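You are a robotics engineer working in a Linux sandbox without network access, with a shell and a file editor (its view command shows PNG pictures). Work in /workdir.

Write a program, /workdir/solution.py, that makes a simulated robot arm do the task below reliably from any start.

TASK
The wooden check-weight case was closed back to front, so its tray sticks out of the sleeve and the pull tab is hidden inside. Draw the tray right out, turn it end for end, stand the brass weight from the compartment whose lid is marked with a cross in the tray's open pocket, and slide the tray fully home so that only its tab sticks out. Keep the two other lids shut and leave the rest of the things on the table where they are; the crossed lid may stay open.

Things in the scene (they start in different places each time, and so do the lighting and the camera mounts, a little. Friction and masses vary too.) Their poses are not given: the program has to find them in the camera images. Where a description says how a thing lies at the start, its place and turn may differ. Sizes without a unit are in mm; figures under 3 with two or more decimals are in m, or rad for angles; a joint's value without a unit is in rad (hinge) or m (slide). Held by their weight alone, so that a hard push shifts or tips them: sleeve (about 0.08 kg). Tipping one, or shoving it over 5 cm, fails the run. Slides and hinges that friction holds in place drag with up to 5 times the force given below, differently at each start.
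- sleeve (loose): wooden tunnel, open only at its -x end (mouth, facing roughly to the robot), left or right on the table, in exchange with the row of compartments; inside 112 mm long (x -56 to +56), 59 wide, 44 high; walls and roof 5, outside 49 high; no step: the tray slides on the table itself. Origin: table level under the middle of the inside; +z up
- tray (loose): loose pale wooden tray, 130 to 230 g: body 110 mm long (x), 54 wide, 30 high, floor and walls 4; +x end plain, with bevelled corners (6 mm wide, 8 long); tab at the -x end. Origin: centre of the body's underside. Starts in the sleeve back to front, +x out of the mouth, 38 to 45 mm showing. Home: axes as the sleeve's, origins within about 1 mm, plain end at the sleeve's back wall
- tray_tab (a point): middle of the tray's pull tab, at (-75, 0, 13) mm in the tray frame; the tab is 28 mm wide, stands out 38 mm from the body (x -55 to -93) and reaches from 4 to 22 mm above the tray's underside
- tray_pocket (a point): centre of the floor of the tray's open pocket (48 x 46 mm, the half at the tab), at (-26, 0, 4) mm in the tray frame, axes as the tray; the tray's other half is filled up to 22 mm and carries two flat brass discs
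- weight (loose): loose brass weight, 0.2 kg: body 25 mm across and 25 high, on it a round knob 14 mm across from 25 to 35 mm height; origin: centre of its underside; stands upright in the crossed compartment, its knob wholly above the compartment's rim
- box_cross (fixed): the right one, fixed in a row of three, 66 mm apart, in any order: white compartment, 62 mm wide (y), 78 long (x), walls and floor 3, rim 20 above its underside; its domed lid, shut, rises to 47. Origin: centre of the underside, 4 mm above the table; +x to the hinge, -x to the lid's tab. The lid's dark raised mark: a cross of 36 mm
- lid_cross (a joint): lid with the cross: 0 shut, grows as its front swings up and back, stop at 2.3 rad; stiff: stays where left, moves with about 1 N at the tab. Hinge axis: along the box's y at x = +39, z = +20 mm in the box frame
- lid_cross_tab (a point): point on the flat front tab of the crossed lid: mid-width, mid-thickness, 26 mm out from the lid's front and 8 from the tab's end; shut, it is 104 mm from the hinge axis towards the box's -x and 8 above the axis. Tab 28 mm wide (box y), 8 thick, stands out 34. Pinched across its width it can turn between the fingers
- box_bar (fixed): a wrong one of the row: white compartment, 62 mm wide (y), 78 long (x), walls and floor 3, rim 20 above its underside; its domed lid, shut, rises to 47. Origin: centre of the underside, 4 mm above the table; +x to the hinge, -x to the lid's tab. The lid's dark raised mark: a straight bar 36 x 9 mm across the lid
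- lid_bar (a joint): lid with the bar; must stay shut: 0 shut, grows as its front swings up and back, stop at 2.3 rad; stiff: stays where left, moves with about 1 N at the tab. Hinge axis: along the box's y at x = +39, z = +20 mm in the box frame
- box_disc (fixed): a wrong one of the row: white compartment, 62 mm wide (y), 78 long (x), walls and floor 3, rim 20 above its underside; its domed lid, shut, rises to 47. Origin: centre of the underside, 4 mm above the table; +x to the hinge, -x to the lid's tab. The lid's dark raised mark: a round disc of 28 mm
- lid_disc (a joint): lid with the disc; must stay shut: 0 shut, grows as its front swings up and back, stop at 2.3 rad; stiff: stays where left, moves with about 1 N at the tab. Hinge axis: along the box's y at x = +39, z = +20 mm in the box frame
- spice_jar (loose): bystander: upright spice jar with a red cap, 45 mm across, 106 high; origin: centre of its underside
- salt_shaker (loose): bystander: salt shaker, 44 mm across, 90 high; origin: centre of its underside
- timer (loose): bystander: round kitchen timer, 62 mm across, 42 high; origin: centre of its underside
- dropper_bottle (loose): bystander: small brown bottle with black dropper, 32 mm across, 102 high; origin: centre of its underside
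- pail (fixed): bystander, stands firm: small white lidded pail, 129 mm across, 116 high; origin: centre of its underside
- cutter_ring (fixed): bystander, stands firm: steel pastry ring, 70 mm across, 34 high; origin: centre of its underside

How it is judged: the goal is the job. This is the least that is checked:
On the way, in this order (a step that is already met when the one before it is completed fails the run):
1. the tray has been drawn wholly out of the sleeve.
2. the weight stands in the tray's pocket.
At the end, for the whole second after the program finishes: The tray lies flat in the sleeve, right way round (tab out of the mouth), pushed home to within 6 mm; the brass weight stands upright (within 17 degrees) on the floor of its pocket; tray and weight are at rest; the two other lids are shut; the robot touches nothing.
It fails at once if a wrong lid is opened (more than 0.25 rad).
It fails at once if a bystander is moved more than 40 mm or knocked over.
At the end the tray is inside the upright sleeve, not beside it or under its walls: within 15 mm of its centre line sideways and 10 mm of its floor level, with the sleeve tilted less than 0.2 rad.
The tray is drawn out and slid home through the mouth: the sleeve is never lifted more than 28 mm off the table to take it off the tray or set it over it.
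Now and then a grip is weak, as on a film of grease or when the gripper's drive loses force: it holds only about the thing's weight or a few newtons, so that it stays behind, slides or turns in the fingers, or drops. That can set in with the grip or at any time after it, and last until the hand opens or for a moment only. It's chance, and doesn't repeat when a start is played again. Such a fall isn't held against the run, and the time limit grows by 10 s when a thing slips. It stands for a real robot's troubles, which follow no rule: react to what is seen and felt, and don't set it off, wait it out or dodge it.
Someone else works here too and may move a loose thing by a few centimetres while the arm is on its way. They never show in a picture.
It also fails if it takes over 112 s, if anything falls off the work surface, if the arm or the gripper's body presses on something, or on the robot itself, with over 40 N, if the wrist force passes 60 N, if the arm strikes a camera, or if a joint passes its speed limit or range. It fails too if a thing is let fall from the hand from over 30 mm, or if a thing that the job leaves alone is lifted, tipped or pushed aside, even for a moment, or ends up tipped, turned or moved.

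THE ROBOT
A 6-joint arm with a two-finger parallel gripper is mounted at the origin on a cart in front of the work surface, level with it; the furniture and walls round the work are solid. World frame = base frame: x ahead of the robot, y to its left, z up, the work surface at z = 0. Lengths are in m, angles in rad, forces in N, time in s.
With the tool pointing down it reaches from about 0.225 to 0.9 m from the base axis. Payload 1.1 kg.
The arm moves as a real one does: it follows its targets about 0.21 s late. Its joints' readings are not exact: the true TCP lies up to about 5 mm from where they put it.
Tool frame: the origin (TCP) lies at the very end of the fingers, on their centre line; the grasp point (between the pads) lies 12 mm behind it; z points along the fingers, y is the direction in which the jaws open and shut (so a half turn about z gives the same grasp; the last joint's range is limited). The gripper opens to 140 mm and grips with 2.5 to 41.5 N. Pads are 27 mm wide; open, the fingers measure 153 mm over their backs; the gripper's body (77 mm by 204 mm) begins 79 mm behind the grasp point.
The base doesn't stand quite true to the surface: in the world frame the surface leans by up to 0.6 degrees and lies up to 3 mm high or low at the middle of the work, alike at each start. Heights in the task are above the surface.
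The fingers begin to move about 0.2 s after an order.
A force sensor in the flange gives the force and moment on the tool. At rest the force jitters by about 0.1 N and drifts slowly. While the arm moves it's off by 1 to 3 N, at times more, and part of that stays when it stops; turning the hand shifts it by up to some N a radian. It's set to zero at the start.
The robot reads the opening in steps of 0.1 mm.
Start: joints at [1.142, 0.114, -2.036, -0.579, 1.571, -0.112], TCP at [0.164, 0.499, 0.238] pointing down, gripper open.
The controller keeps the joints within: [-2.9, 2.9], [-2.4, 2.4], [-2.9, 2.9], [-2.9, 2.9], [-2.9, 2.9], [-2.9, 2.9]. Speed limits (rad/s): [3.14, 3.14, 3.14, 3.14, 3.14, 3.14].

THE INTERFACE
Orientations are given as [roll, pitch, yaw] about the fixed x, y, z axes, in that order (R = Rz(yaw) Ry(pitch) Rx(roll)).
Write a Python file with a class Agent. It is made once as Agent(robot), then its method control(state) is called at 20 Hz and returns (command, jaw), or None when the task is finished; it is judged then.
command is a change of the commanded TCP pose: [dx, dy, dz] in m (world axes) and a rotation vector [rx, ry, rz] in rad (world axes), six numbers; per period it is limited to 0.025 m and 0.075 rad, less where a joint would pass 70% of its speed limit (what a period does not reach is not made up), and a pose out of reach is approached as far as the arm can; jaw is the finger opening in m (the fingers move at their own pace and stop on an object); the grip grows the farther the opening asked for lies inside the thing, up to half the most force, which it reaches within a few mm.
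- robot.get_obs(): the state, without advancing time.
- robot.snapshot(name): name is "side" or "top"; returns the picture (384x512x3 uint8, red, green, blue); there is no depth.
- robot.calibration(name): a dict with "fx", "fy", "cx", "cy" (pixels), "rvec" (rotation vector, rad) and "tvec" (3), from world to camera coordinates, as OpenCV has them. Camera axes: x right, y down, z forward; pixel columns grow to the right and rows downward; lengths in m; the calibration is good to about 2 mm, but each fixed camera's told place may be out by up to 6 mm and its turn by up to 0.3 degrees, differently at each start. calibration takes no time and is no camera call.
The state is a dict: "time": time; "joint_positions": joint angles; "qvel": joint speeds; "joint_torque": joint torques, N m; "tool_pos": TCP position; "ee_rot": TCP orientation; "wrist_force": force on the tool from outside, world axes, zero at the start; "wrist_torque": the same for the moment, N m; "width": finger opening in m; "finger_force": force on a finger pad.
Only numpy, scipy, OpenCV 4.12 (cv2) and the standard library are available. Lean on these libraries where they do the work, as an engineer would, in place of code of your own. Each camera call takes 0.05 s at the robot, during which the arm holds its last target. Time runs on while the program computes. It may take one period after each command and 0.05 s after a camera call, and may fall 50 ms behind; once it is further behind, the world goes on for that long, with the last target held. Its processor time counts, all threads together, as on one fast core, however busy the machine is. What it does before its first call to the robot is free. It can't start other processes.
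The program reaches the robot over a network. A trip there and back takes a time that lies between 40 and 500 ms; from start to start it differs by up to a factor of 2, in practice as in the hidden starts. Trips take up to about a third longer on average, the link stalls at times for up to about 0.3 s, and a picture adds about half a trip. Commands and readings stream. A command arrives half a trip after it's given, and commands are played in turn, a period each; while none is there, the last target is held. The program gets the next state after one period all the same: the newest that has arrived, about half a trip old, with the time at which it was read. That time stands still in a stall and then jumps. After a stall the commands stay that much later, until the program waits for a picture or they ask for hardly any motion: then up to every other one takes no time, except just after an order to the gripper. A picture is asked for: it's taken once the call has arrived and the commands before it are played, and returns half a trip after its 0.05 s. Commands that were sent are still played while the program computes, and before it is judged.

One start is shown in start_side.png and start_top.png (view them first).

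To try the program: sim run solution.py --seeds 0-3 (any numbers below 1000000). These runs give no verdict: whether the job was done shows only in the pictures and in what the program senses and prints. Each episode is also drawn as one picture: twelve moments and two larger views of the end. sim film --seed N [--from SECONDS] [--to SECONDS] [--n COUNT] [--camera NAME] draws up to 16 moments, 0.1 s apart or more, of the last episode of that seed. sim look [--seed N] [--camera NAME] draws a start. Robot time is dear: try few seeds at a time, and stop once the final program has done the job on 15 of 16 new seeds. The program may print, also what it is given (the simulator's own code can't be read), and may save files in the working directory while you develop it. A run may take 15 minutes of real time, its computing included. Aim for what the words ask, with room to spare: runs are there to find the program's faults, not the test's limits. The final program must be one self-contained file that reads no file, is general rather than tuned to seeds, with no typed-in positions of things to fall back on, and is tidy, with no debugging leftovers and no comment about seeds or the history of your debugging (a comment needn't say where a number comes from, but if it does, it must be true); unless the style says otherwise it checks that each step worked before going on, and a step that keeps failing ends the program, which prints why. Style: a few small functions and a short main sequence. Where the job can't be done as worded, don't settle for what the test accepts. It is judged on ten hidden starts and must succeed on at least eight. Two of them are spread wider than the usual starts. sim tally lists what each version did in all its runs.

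View /workdir/start_side.png

View /workdir/start_top.png

```bash
cd /workdir; ls -la; sim --help; sim run --help; sim look --help; sim film --help; nproc; python3 -V
```

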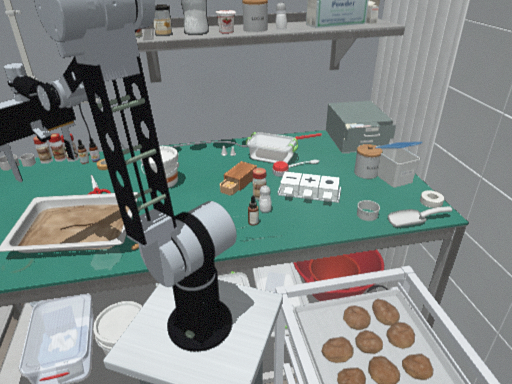

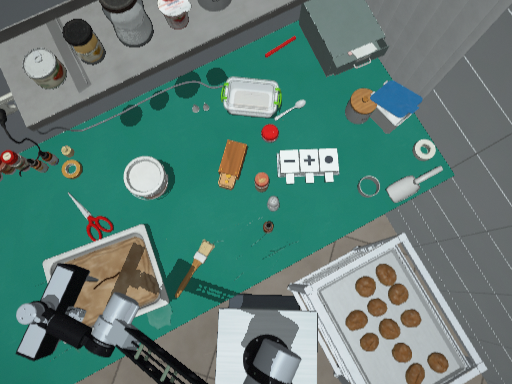

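```text
total 644
drwxr-xr-x  3 agent agent   4096 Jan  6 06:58 .
drwxr-xr-x 23 root  root    4096 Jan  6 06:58 ..
drwxr-xr-x  2 agent agent   4096 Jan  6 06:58 pics
-rw-r--r--  1 agent agent 358171 Jan  1  1970 start_side.png
-rw-r--r--  1 agent agent 283667 Jan  1  1970 start_top.png
usage: sim [-h] {run,look,film,tally} ...

positional arguments:
  {run,look,film,tally}

options:
  -h, --help            show this help message and exit
usage: sim run [-h] [--seeds SEEDS] [--film] program

positional arguments:
  program

options:
  -h, --help     show this help message and exit
  --seeds SEEDS
  --film
usage: sim look [-h] [--seed SEED] [--camera CAMERA]

options:
  -h, --help       show this help message and exit
  --seed SEED
  --camera CAMERA
usage: sim film [-h] [--seed SEED] [--from START] [--to STOP] [--n N]
                [--camera CAMERA]

options:
  -h, --help       show this help message and exit
  --seed SEED
  --from START
  --to STOP
  --n N
  --camera CAMERA
4
Python 3.13.15
```

```bash
cd /workdir; for s in 0 1 2 3; do sim look --seed $s; done; ls pics; sim tally
```

```text
picture: /workdir/pics/look_1.png
picture: /workdir/pics/look_2.png
picture: /workdir/pics/look_3.png
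picture: /workdir/pics/look_4.png
look_1.png
look_2.png
look_3.png
look_4.png
no runs yet
```

View /workdir/pics/look_1.png

View /workdir/pics/look_2.png

```bash
cd /workdir; python3 -c "
import cv2
for i in range(1,5): print(cv2.imread(f'pics/look_{i}.png').shape)"; python3 -c "import matplotlib" ; python3 -c "import scipy; print(scipy.__version__)"
```

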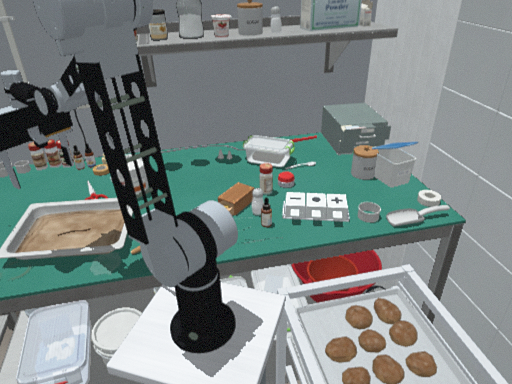

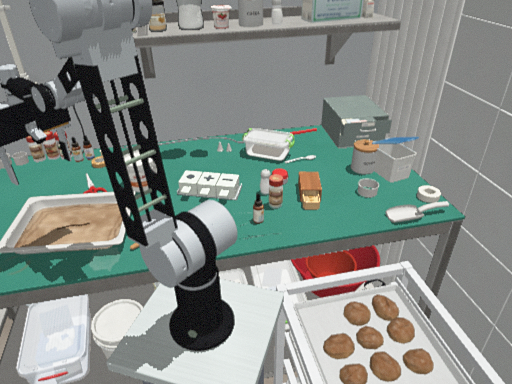

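```text
(384, 512, 3)
(384, 512, 3)
(384, 512, 3)
(384, 512, 3)
1.16.1
Traceback (most recent call last):
  File "<string>", line 1, in <module>
    import matplotlib
ModuleNotFoundError: No module named 'matplotlib'
```

```bash
cd /workdir; mkdir -p data; cat > probe.py <<'E'
import numpy as np, cv2, pickle, time, os
class Agent:
    def __init__(s, robot):
        s.r=robot
    def control(s, st):
        r=s.r
        d={'st':st}
        for n in ('top','side'):
            d[n]=r.snapshot(n); d[n+'_cal']=r.calibration(n)
            print(n, r.get_obs()['time'])
        d['top2']=r.snapshot('top')
        k=len([f for f in os.listdir('/workdir/data') if f.startswith('p')])
        pickle.dump(d,open(f'/workdir/data/p{k}_{os.getpid()}.pkl','wb'))
        print(k,os.getpid(),st,d['top_cal'],d['side_cal'])
        return None
E
time sim run probe.py --seeds 0-11; ls data pics
```

```text
seed 0: ran (2.03 s)
  peaks (forces smoothed over 0.04 s; joint_speed as a share of its limit): {'wrist_N': 0.03, 'joint_speed': 0.0}
  printed:
    top 0.1833
    side 0.4417
    1 947 {'time': 0.0, 'joint_positions': array([ 1.14198961,  0.11381262, -2.03696499, -0.57775754,  1.57080194,
           -0.11202007]), 'qvel': array([ 7.90491583e-04, -6.17492236e-04, -1.36736043e-03, -3.71590363e-04,
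           -1.14035031e-03, -5.48583794e-05]), 'joint_torque': array([ 8.11772467e-02, -1.47165813e+01,  1.02122722e+01, -2.18933987e+00,
           -1.15304285e-02,  1.92390802e-02]), 'tool_pos': array([0.16322709, 0.49816566, 0.2377256 ]), 'ee_rot': array([-3.14133849e+00,  2.20917303e-03,  1.25400996e+00]), 'wrist_force': array([0., 0., 0.]), 'wrist_torque': array([-8.21015035e-05, -1.15519438e-03,  6.98789097e-04]), 'finger_force': 0.0, 'width': 0.13968} {'fx': 408.75374183705156, 'fy': 408.75374183705156, 'cx': 259.5206404931469, 'cy': 190.09941001945091, 'rvec': array([ 2.10300134, -2.1145363 ,  0.21094731]), 'tvec': array([0.0590588 , 0.52894663, 1.25472054])} {'fx': 400.9185823819839, 'fy': 400.9185823819839, 'cx': 256.38505525430884, 'cy': 191.8775553593976, 'rvec': array([ 1.75784283, -1.32731224,  0.71679366]), 'tvec': array([-0.12024504,  0.30174562,  0.92158896])}
seed 1: ran (2.43 s)
  peaks (forces smoothed over 0.04 s; joint_speed as a share of its limit): {'wrist_N': 0.03, 'joint_speed': 0.0}
  printed:
    top 0.25
    side 0.6417
    3 950 {'time': 0.0, 'joint_positions': array([ 1.14199894,  0.11382117, -2.03697799, -0.57776682,  1.57080458,
           -0.11199541]), 'qvel': array([-0.00029825,  0.00015   , -0.00113515,  0.00021814,  0.00188928,
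            0.00131889]), 'joint_torque': array([  0.09156421, -14.77939121,  10.23597882,  -2.18222657,
             0.04139922,   0.0446843 ]), 'tool_pos': array([0.16322037, 0.49816412, 0.23771645]), 'ee_rot': array([-3.14133455e+00,  2.22107530e-03,  1.25399462e+00]), 'wrist_force': array([0., 0., 0.]), 'wrist_torque': array([0.01338936, 0.00892573, 0.00504526]), 'finger_force': 0.0, 'width': 0.13968} {'fx': 408.75374183705156, 'fy': 408.75374183705156, 'cx': 259.5206404931469, 'cy': 190.09941001945091, 'rvec': array([ 2.102922  , -2.14447905,  0.18994493]), 'tvec': array([0.04905144, 0.49648704, 1.26311763])} {'fx': 400.9185823819839, 'fy': 400.9185823819839, 'cx': 256.38505525430884, 'cy': 191.8775553593976, 'rvec': array([ 1.78904156, -1.34278472,  0.7116899 ]), 'tvec': array([-0.12979676,  0.30083844,  0.92722345])}
seed 2: ran (2.13 s)
  peaks (forces smoothed over 0.04 s; joint_speed as a share of its limit): {'wrist_N': 0.03, 'joint_speed': 0.0}
  printed:
    top 0.2
    side 0.4667
    2 948 {'time': 0.0, 'joint_positions': array([ 1.14201149,  0.11382149, -2.03697199, -0.57775841,  1.57079443,
           -0.11198793]), 'qvel': array([-0.00049459, -0.00083299,  0.00121049,  0.00085172,  0.00112641,
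           -0.00121253]), 'joint_torque': array([ 8.13493176e-02, -1.48216127e+01,  1.02104003e+01, -2.19029474e+00,
           -7.18419457e-03, -3.44232613e-02]), 'tool_pos': array([0.16321655, 0.49816581, 0.23771782]), 'ee_rot': array([-3.14134435e+00,  2.22492767e-03,  1.25399969e+00]), 'wrist_force': array([0., 0., 0.]), 'wrist_torque': array([-0.00020554,  0.00194518,  0.00146685]), 'finger_force': 0.0, 'width': 0.13968} {'fx': 408.75374183705156, 'fy': 408.75374183705156, 'cx': 259.5206404931469, 'cy': 190.09941001945091, 'rvec': array([ 2.07581515, -2.14050407,  0.19779729]), 'tvec': array([0.05982548, 0.5124502 , 1.28377671])} {'fx': 400.9185823819839, 'fy': 400.9185823819839, 'cx': 256.38505525430884, 'cy': 191.8775553593976, 'rvec': array([ 1.76857862, -1.30193712,  0.70382139]), 'tvec': array([-0.11072242,  0.32934545,  0.9146142 ])}
seed 3: ran (2.16 s)
  peaks (forces smoothed over 0.04 s; joint_speed as a share of its limit): {'wrist_N': 0.03, 'joint_speed': 0.0}
  printed:
    top 0.2
    side 0.4833
    0 951 {'time': 0.0, 'joint_positions': array([ 1.14200244,  0.11381981, -2.03698131, -0.57775947,  1.57081713,
           -0.11200032]), 'qvel': array([-0.00075387,  0.0006591 ,  0.0003816 ,  0.00116512, -0.0001386 ,
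           -0.0008428 ]), 'joint_torque': array([ 4.12598718e-02, -1.48925491e+01,  1.01996094e+01, -2.13655734e+00,
            1.54185917e-02, -6.78927075e-03]), 'tool_pos': array([0.16321464, 0.49816302, 0.23771446]), 'ee_rot': array([-3.14132103e+00,  2.22892255e-03,  1.25400304e+00]), 'wrist_force': array([0., 0., 0.]), 'wrist_torque': array([-0.0105407 ,  0.00165096,  0.00803544]), 'finger_force': 0.0, 'width': 0.13968} {'fx': 408.75374183705156, 'fy': 408.75374183705156, 'cx': 259.5206404931469, 'cy': 190.09941001945091, 'rvec': array([ 2.10147072, -2.13030258,  0.18715713]), 'tvec': array([0.05072277, 0.5114036 , 1.28228295])} {'fx': 400.9185823819839, 'fy': 400.9185823819839, 'cx': 256.38505525430884, 'cy': 191.8775553593976, 'rvec': array([ 1.81555599, -1.26979639,  0.73503472]), 'tvec': array([-0.12906599,  0.2991411 ,  0.93435391])}
seed 4: ran (2.17 s)
  peaks (forces smoothed over 0.04 s; joint_speed as a share of its limit): {'wrist_N': 0.03, 'joint_speed': 0.0}
  printed:
    top 0.2167
    side 0.4833
    6 980 {'time': 0.0, 'joint_positions': array([ 1.14200113,  0.11382156, -2.03697463, -0.577752  ,  1.57080652,
           -0.11200095]), 'qvel': array([-0.00016888,  0.00024528, -0.00023852, -0.0004191 , -0.00055425,
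            0.00031965]), 'joint_torque': array([  0.07299599, -14.85877679,  10.19939488,  -2.17130001,
            -0.05002042,  -0.02613148]), 'tool_pos': array([0.16321804, 0.49816287, 0.23771555]), 'ee_rot': array([-3.14133128e+00,  2.23263924e-03,  1.25400237e+00]), 'wrist_force': array([0., 0., 0.]), 'wrist_torque': array([ 0.00186984, -0.00349722,  0.01636527]), 'finger_force': 0.0, 'width': 0.13968} {'fx': 408.75374183705156, 'fy': 408.75374183705156, 'cx': 259.5206404931469, 'cy': 190.09941001945091, 'rvec': array([ 2.02693193, -2.18598143,  0.21258477]), 'tvec': array([0.07414572, 0.52760609, 1.24597739])} {'fx': 400.9185823819839, 'fy': 400.9185823819839, 'cx': 256.38505525430884, 'cy': 191.8775553593976, 'rvec': array([ 1.79042207, -1.3047567 ,  0.7439519 ]), 'tvec': array([-0.13608794,  0.31690792,  0.9275212 ])}
seed 5: ran (2.13 s)
  peaks (forces smoothed over 0.04 s; joint_speed as a share of its limit): {'wrist_N': 0.03, 'joint_speed': 0.0}
  printed:
    top 0.2
    side 0.4667
    4 983 {'time': 0.0, 'joint_positions': array([ 1.14200315,  0.11381167, -2.03697705, -0.57777369,  1.57080829,
           -0.11201267]), 'qvel': array([ 4.31007685e-04,  1.53405734e-03, -5.58271779e-04, -1.12155128e-03,
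            6.57657047e-04, -7.96128031e-05]), 'joint_torque': array([  0.07773385, -14.94656472,  10.15141906,  -2.14922319,
            -0.06287613,   0.02237938]), 'tool_pos': array([0.16321835, 0.49816707, 0.23772289]), 'ee_rot': array([-3.14133276e+00,  2.20346316e-03,  1.25401609e+00]), 'wrist_force': array([0., 0., 0.]), 'wrist_torque': array([-0.01574979, -0.00553937, -0.00134368]), 'finger_force': 0.0, 'width': 0.13968} {'fx': 408.75374183705156, 'fy': 408.75374183705156, 'cx': 259.5206404931469, 'cy': 190.09941001945091, 'rvec': array([ 2.06350523, -2.14462347,  0.21676312]), 'tvec': array([0.0605528 , 0.51767076, 1.27757919])} {'fx': 400.9185823819839, 'fy': 400.9185823819839, 'cx': 256.38505525430884, 'cy': 191.8775553593976, 'rvec': array([ 1.7878215 , -1.29642119,  0.6893018 ]), 'tvec': array([-0.10984211,  0.3094233 ,  0.9124243 ])}
seed 6: ran (2.17 s)
  peaks (forces smoothed over 0.04 s; joint_speed as a share of its limit): {'wrist_N': 0.03, 'joint_speed': 0.0}
  printed:
    top 0.2167
    side 0.5
    5 985 {'time': 0.0, 'joint_positions': array([ 1.14198878,  0.11381014, -2.03697739, -0.57776347,  1.57079133,
           -0.11198954]), 'qvel': array([-0.00084793,  0.00122987,  0.00032528, -0.00054341, -0.00033197,
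            0.00043711]), 'joint_torque': array([  0.05810165, -14.86383228,  10.20723117,  -2.12641309,
             0.03865643,   0.02149794]), 'tool_pos': array([0.16322806, 0.49816079, 0.23772196]), 'ee_rot': array([-3.14134865e+00,  2.21433222e-03,  1.25397859e+00]), 'wrist_force': array([0., 0., 0.]), 'wrist_torque': array([ 0.00194804, -0.01054001,  0.00726772]), 'finger_force': 0.0, 'width': 0.13968} {'fx': 408.75374183705156, 'fy': 408.75374183705156, 'cx': 259.5206404931469, 'cy': 190.09941001945091, 'rvec': array([ 2.13547657, -2.08776205,  0.19750911]), 'tvec': array([0.02284749, 0.50748444, 1.28478178])} {'fx': 400.9185823819839, 'fy': 400.9185823819839, 'cx': 256.38505525430884, 'cy': 191.8775553593976, 'rvec': array([ 1.8005331 , -1.28534815,  0.71212633]), 'tvec': array([-0.11738189,  0.30876432,  0.93914634])}
seed 7: ran (2.19 s)
  peaks (forces smoothed over 0.04 s; joint_speed as a share of its limit): {'wrist_N': 0.03, 'joint_speed': 0.0}
  printed:
    top 0.2083
    side 0.5083
    7 989 {'time': 0.0, 'joint_positions': array([ 1.14199219,  0.11382188, -2.03697937, -0.57777727,  1.5708066 ,
           -0.11200965]), 'qvel': array([-6.24627626e-04, -6.80687103e-05,  2.92483858e-04,  4.25454488e-04,
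            1.47790994e-03, -9.64929387e-04]), 'joint_torque': array([  0.07175226, -14.80982868,  10.16840792,  -2.08073346,
            -0.04388593,  -0.06653225]), 'tool_pos': array([0.16322406, 0.49816487, 0.23771703]), 'ee_rot': array([-3.14133345e+00,  2.21254498e-03,  1.25400212e+00]), 'wrist_force': array([0., 0., 0.]), 'wrist_torque': array([ 0.0124206 , -0.0043293 , -0.01146799]), 'finger_force': 0.0, 'width': 0.13968} {'fx': 408.75374183705156, 'fy': 408.75374183705156, 'cx': 259.5206404931469, 'cy': 190.09941001945091, 'rvec': array([ 2.11356782, -2.14367344,  0.22159574]), 'tvec': array([0.02883633, 0.50794643, 1.25636845])} {'fx': 400.9185823819839, 'fy': 400.9185823819839, 'cx': 256.38505525430884, 'cy': 191.8775553593976, 'rvec': array([ 1.79543619, -1.26034849,  0.73456724]), 'tvec': array([-0.1367043 ,  0.2983621 ,  0.92130475])}
seed 8: ran (2.05 s)
  peaks (forces smoothed over 0.04 s; joint_speed as a share of its limit): {'wrist_N': 0.03, 'joint_speed': 0.0}
  printed:
    top 0.2083
    side 0.45
    9 1013 {'time': 0.0, 'joint_positions': array([ 1.14199953,  0.11381546, -2.03699401, -0.57775316,  1.57081299,
           -0.11198662]), 'qvel': array([-0.00054098,  0.00038253,  0.00028401,  0.00030508,  0.00020406,
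            0.00032923]), 'joint_torque': array([  0.06455292, -14.90235189,  10.12854568,  -2.08218837,
            -0.05595284,  -0.01675623]), 'tool_pos': array([0.16321404, 0.49815574, 0.23770977]), 'ee_rot': array([-3.14132354e+00,  2.24396350e-03,  1.25398643e+00]), 'wrist_force': array([0., 0., 0.]), 'wrist_torque': array([-0.01180731,  0.00413518,  0.00250735]), 'finger_force': 0.0, 'width': 0.13968} {'fx': 408.75374183705156, 'fy': 408.75374183705156, 'cx': 259.5206404931469, 'cy': 190.09941001945091, 'rvec': array([ 1.9963042 , -2.20636135,  0.22467027]), 'tvec': array([0.0851861 , 0.51565263, 1.2683689 ])} {'fx': 400.9185823819839, 'fy': 400.9185823819839, 'cx': 256.38505525430884, 'cy': 191.8775553593976, 'rvec': array([ 1.77885493, -1.3353167 ,  0.71128964]), 'tvec': array([-0.12449894,  0.31232588,  0.91159509])}
seed 9: ran (2.06 s)
  peaks (forces smoothed over 0.04 s; joint_speed as a share of its limit): {'wrist_N': 0.03, 'joint_speed': 0.0}
  printed:
    top 0.1917
    side 0.4333
    10 1016 {'time': 0.0, 'joint_positions': array([ 1.14201075,  0.11380802, -2.03696255, -0.57774177,  1.5707918 ,
           -0.11199413]), 'qvel': array([-0.00112142, -0.0006258 , -0.00025444,  0.00018472,  0.00044157,
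           -0.0008075 ]), 'joint_torque': array([  0.04143198, -14.83261436,  10.21218365,  -2.21430658,
            -0.05424812,   0.06287992]), 'tool_pos': array([0.16321764, 0.49816579, 0.23772673]), 'ee_rot': array([-3.14134765e+00,  2.21898791e-03,  1.25400516e+00]), 'wrist_force': array([0., 0., 0.]), 'wrist_torque': array([ 0.00255349, -0.00632763, -0.00598724]), 'finger_force': 0.0, 'width': 0.13968} {'fx': 408.75374183705156, 'fy': 408.75374183705156, 'cx': 259.5206404931469, 'cy': 190.09941001945091, 'rvec': array([ 2.17868872, -2.01781558,  0.21525232]), 'tvec': array([0.01910404, 0.52393604, 1.2727654 ])} {'fx': 400.9185823819839, 'fy': 400.9185823819839, 'cx': 256.38505525430884, 'cy': 191.8775553593976, 'rvec': array([ 1.80879957, -1.26188269,  0.71416482]), 'tvec': array([-0.13173158,  0.30340006,  0.92062845])}
seed 10: ran (2.16 s)
  peaks (forces smoothed over 0.04 s; joint_speed as a share of its limit): {'wrist_N': 0.03, 'joint_speed': 0.0}
  printed:
    top 0.2083
    side 0.4833
    8 1019 {'time': 0.0, 'joint_positions': array([ 1.14199882,  0.11383087, -2.03697718, -0.57775273,  1.57080919,
           -0.11200805]), 'qvel': array([ 5.14022596e-04,  3.38576351e-04,  1.18647048e-03, -2.46871999e-04,
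            5.65649664e-04,  2.08806340e-05]), 'joint_torque': array([ 4.28427352e-02, -1.48784758e+01,  1.01636935e+01, -2.12839323e+00,
            5.43731505e-02,  2.01279282e-03]), 'tool_pos': array([0.1632182 , 0.49816181, 0.23770961]), 'ee_rot': array([-3.14132737e+00,  2.24339841e-03,  1.25400715e+00]), 'wrist_force': array([0., 0., 0.]), 'wrist_torque': array([-0.01108772,  0.0071388 ,  0.00609082]), 'finger_force': 0.0, 'width': 0.13968} {'fx': 408.75374183705156, 'fy': 408.75374183705156, 'cx': 259.5206404931469, 'cy': 190.09941001945091, 'rvec': array([ 2.08626286, -2.14774963,  0.21495112]), 'tvec': array([0.03844296, 0.51356147, 1.28638845])} {'fx': 400.9185823819839, 'fy': 400.9185823819839, 'cx': 256.38505525430884, 'cy': 191.8775553593976, 'rvec': array([ 1.80032113, -1.28113935,  0.73788205]), 'tvec': array([-0.11455472,  0.30488268,  0.90566055])}
seed 11: ran (2.08 s)
  peaks (forces smoothed over 0.04 s; joint_speed as a share of its limit): {'wrist_N': 0.03, 'joint_speed': 0.0}
  printed:
    top 0.2
    side 0.45
    11 1022 {'time': 0.0, 'joint_positions': array([ 1.14201021,  0.113818  , -2.0369903 , -0.57778305,  1.57080942,
           -0.1119876 ]), 'qvel': array([ 6.52536007e-04, -5.45399246e-04, -1.19639907e-03, -1.04503863e-03,
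           -6.14803617e-05, -4.11709845e-04]), 'joint_torque': array([ 3.83038755e-02, -1.48809803e+01,  1.01346258e+01, -2.08709741e+00,
            1.19098600e-02, -1.01195034e-01]), 'tool_pos': array([0.16321305, 0.49816495, 0.23771478]), 'ee_rot': array([-3.14133055e+00,  2.21349987e-03,  1.25399808e+00]), 'wrist_force': array([0., 0., 0.]), 'wrist_torque': array([ 0.0072553 , -0.01340951, -0.01197594]), 'finger_force': 0.0, 'width': 0.13968} {'fx': 408.75374183705156, 'fy': 408.75374183705156, 'cx': 259.5206404931469, 'cy': 190.09941001945091, 'rvec': array([ 2.11533512, -2.08275714,  0.22742831]), 'tvec': array([0.03795711, 0.52747708, 1.24397062])} {'fx': 400.9185823819839, 'fy': 400.9185823819839, 'cx': 256.38505525430884, 'cy': 191.8775553593976, 'rvec': array([ 1.79210649, -1.25830142,  0.72926993]), 'tvec': array([-0.11725856,  0.3147841 ,  0.9193762 ])}
12 run
data:
p0_951.pkl
p10_1016.pkl
p11_1022.pkl
p1_947.pkl
p2_948.pkl
p3_950.pkl
p4_983.pkl
p5_985.pkl
p6_980.pkl
p7_989.pkl
p8_1019.pkl
p9_1013.pkl

pics:
look_1.png
look_2.png
look_3.png
look_4.png

real	0m20.010s
user	0m0.026s
sys	0m0.007s
```

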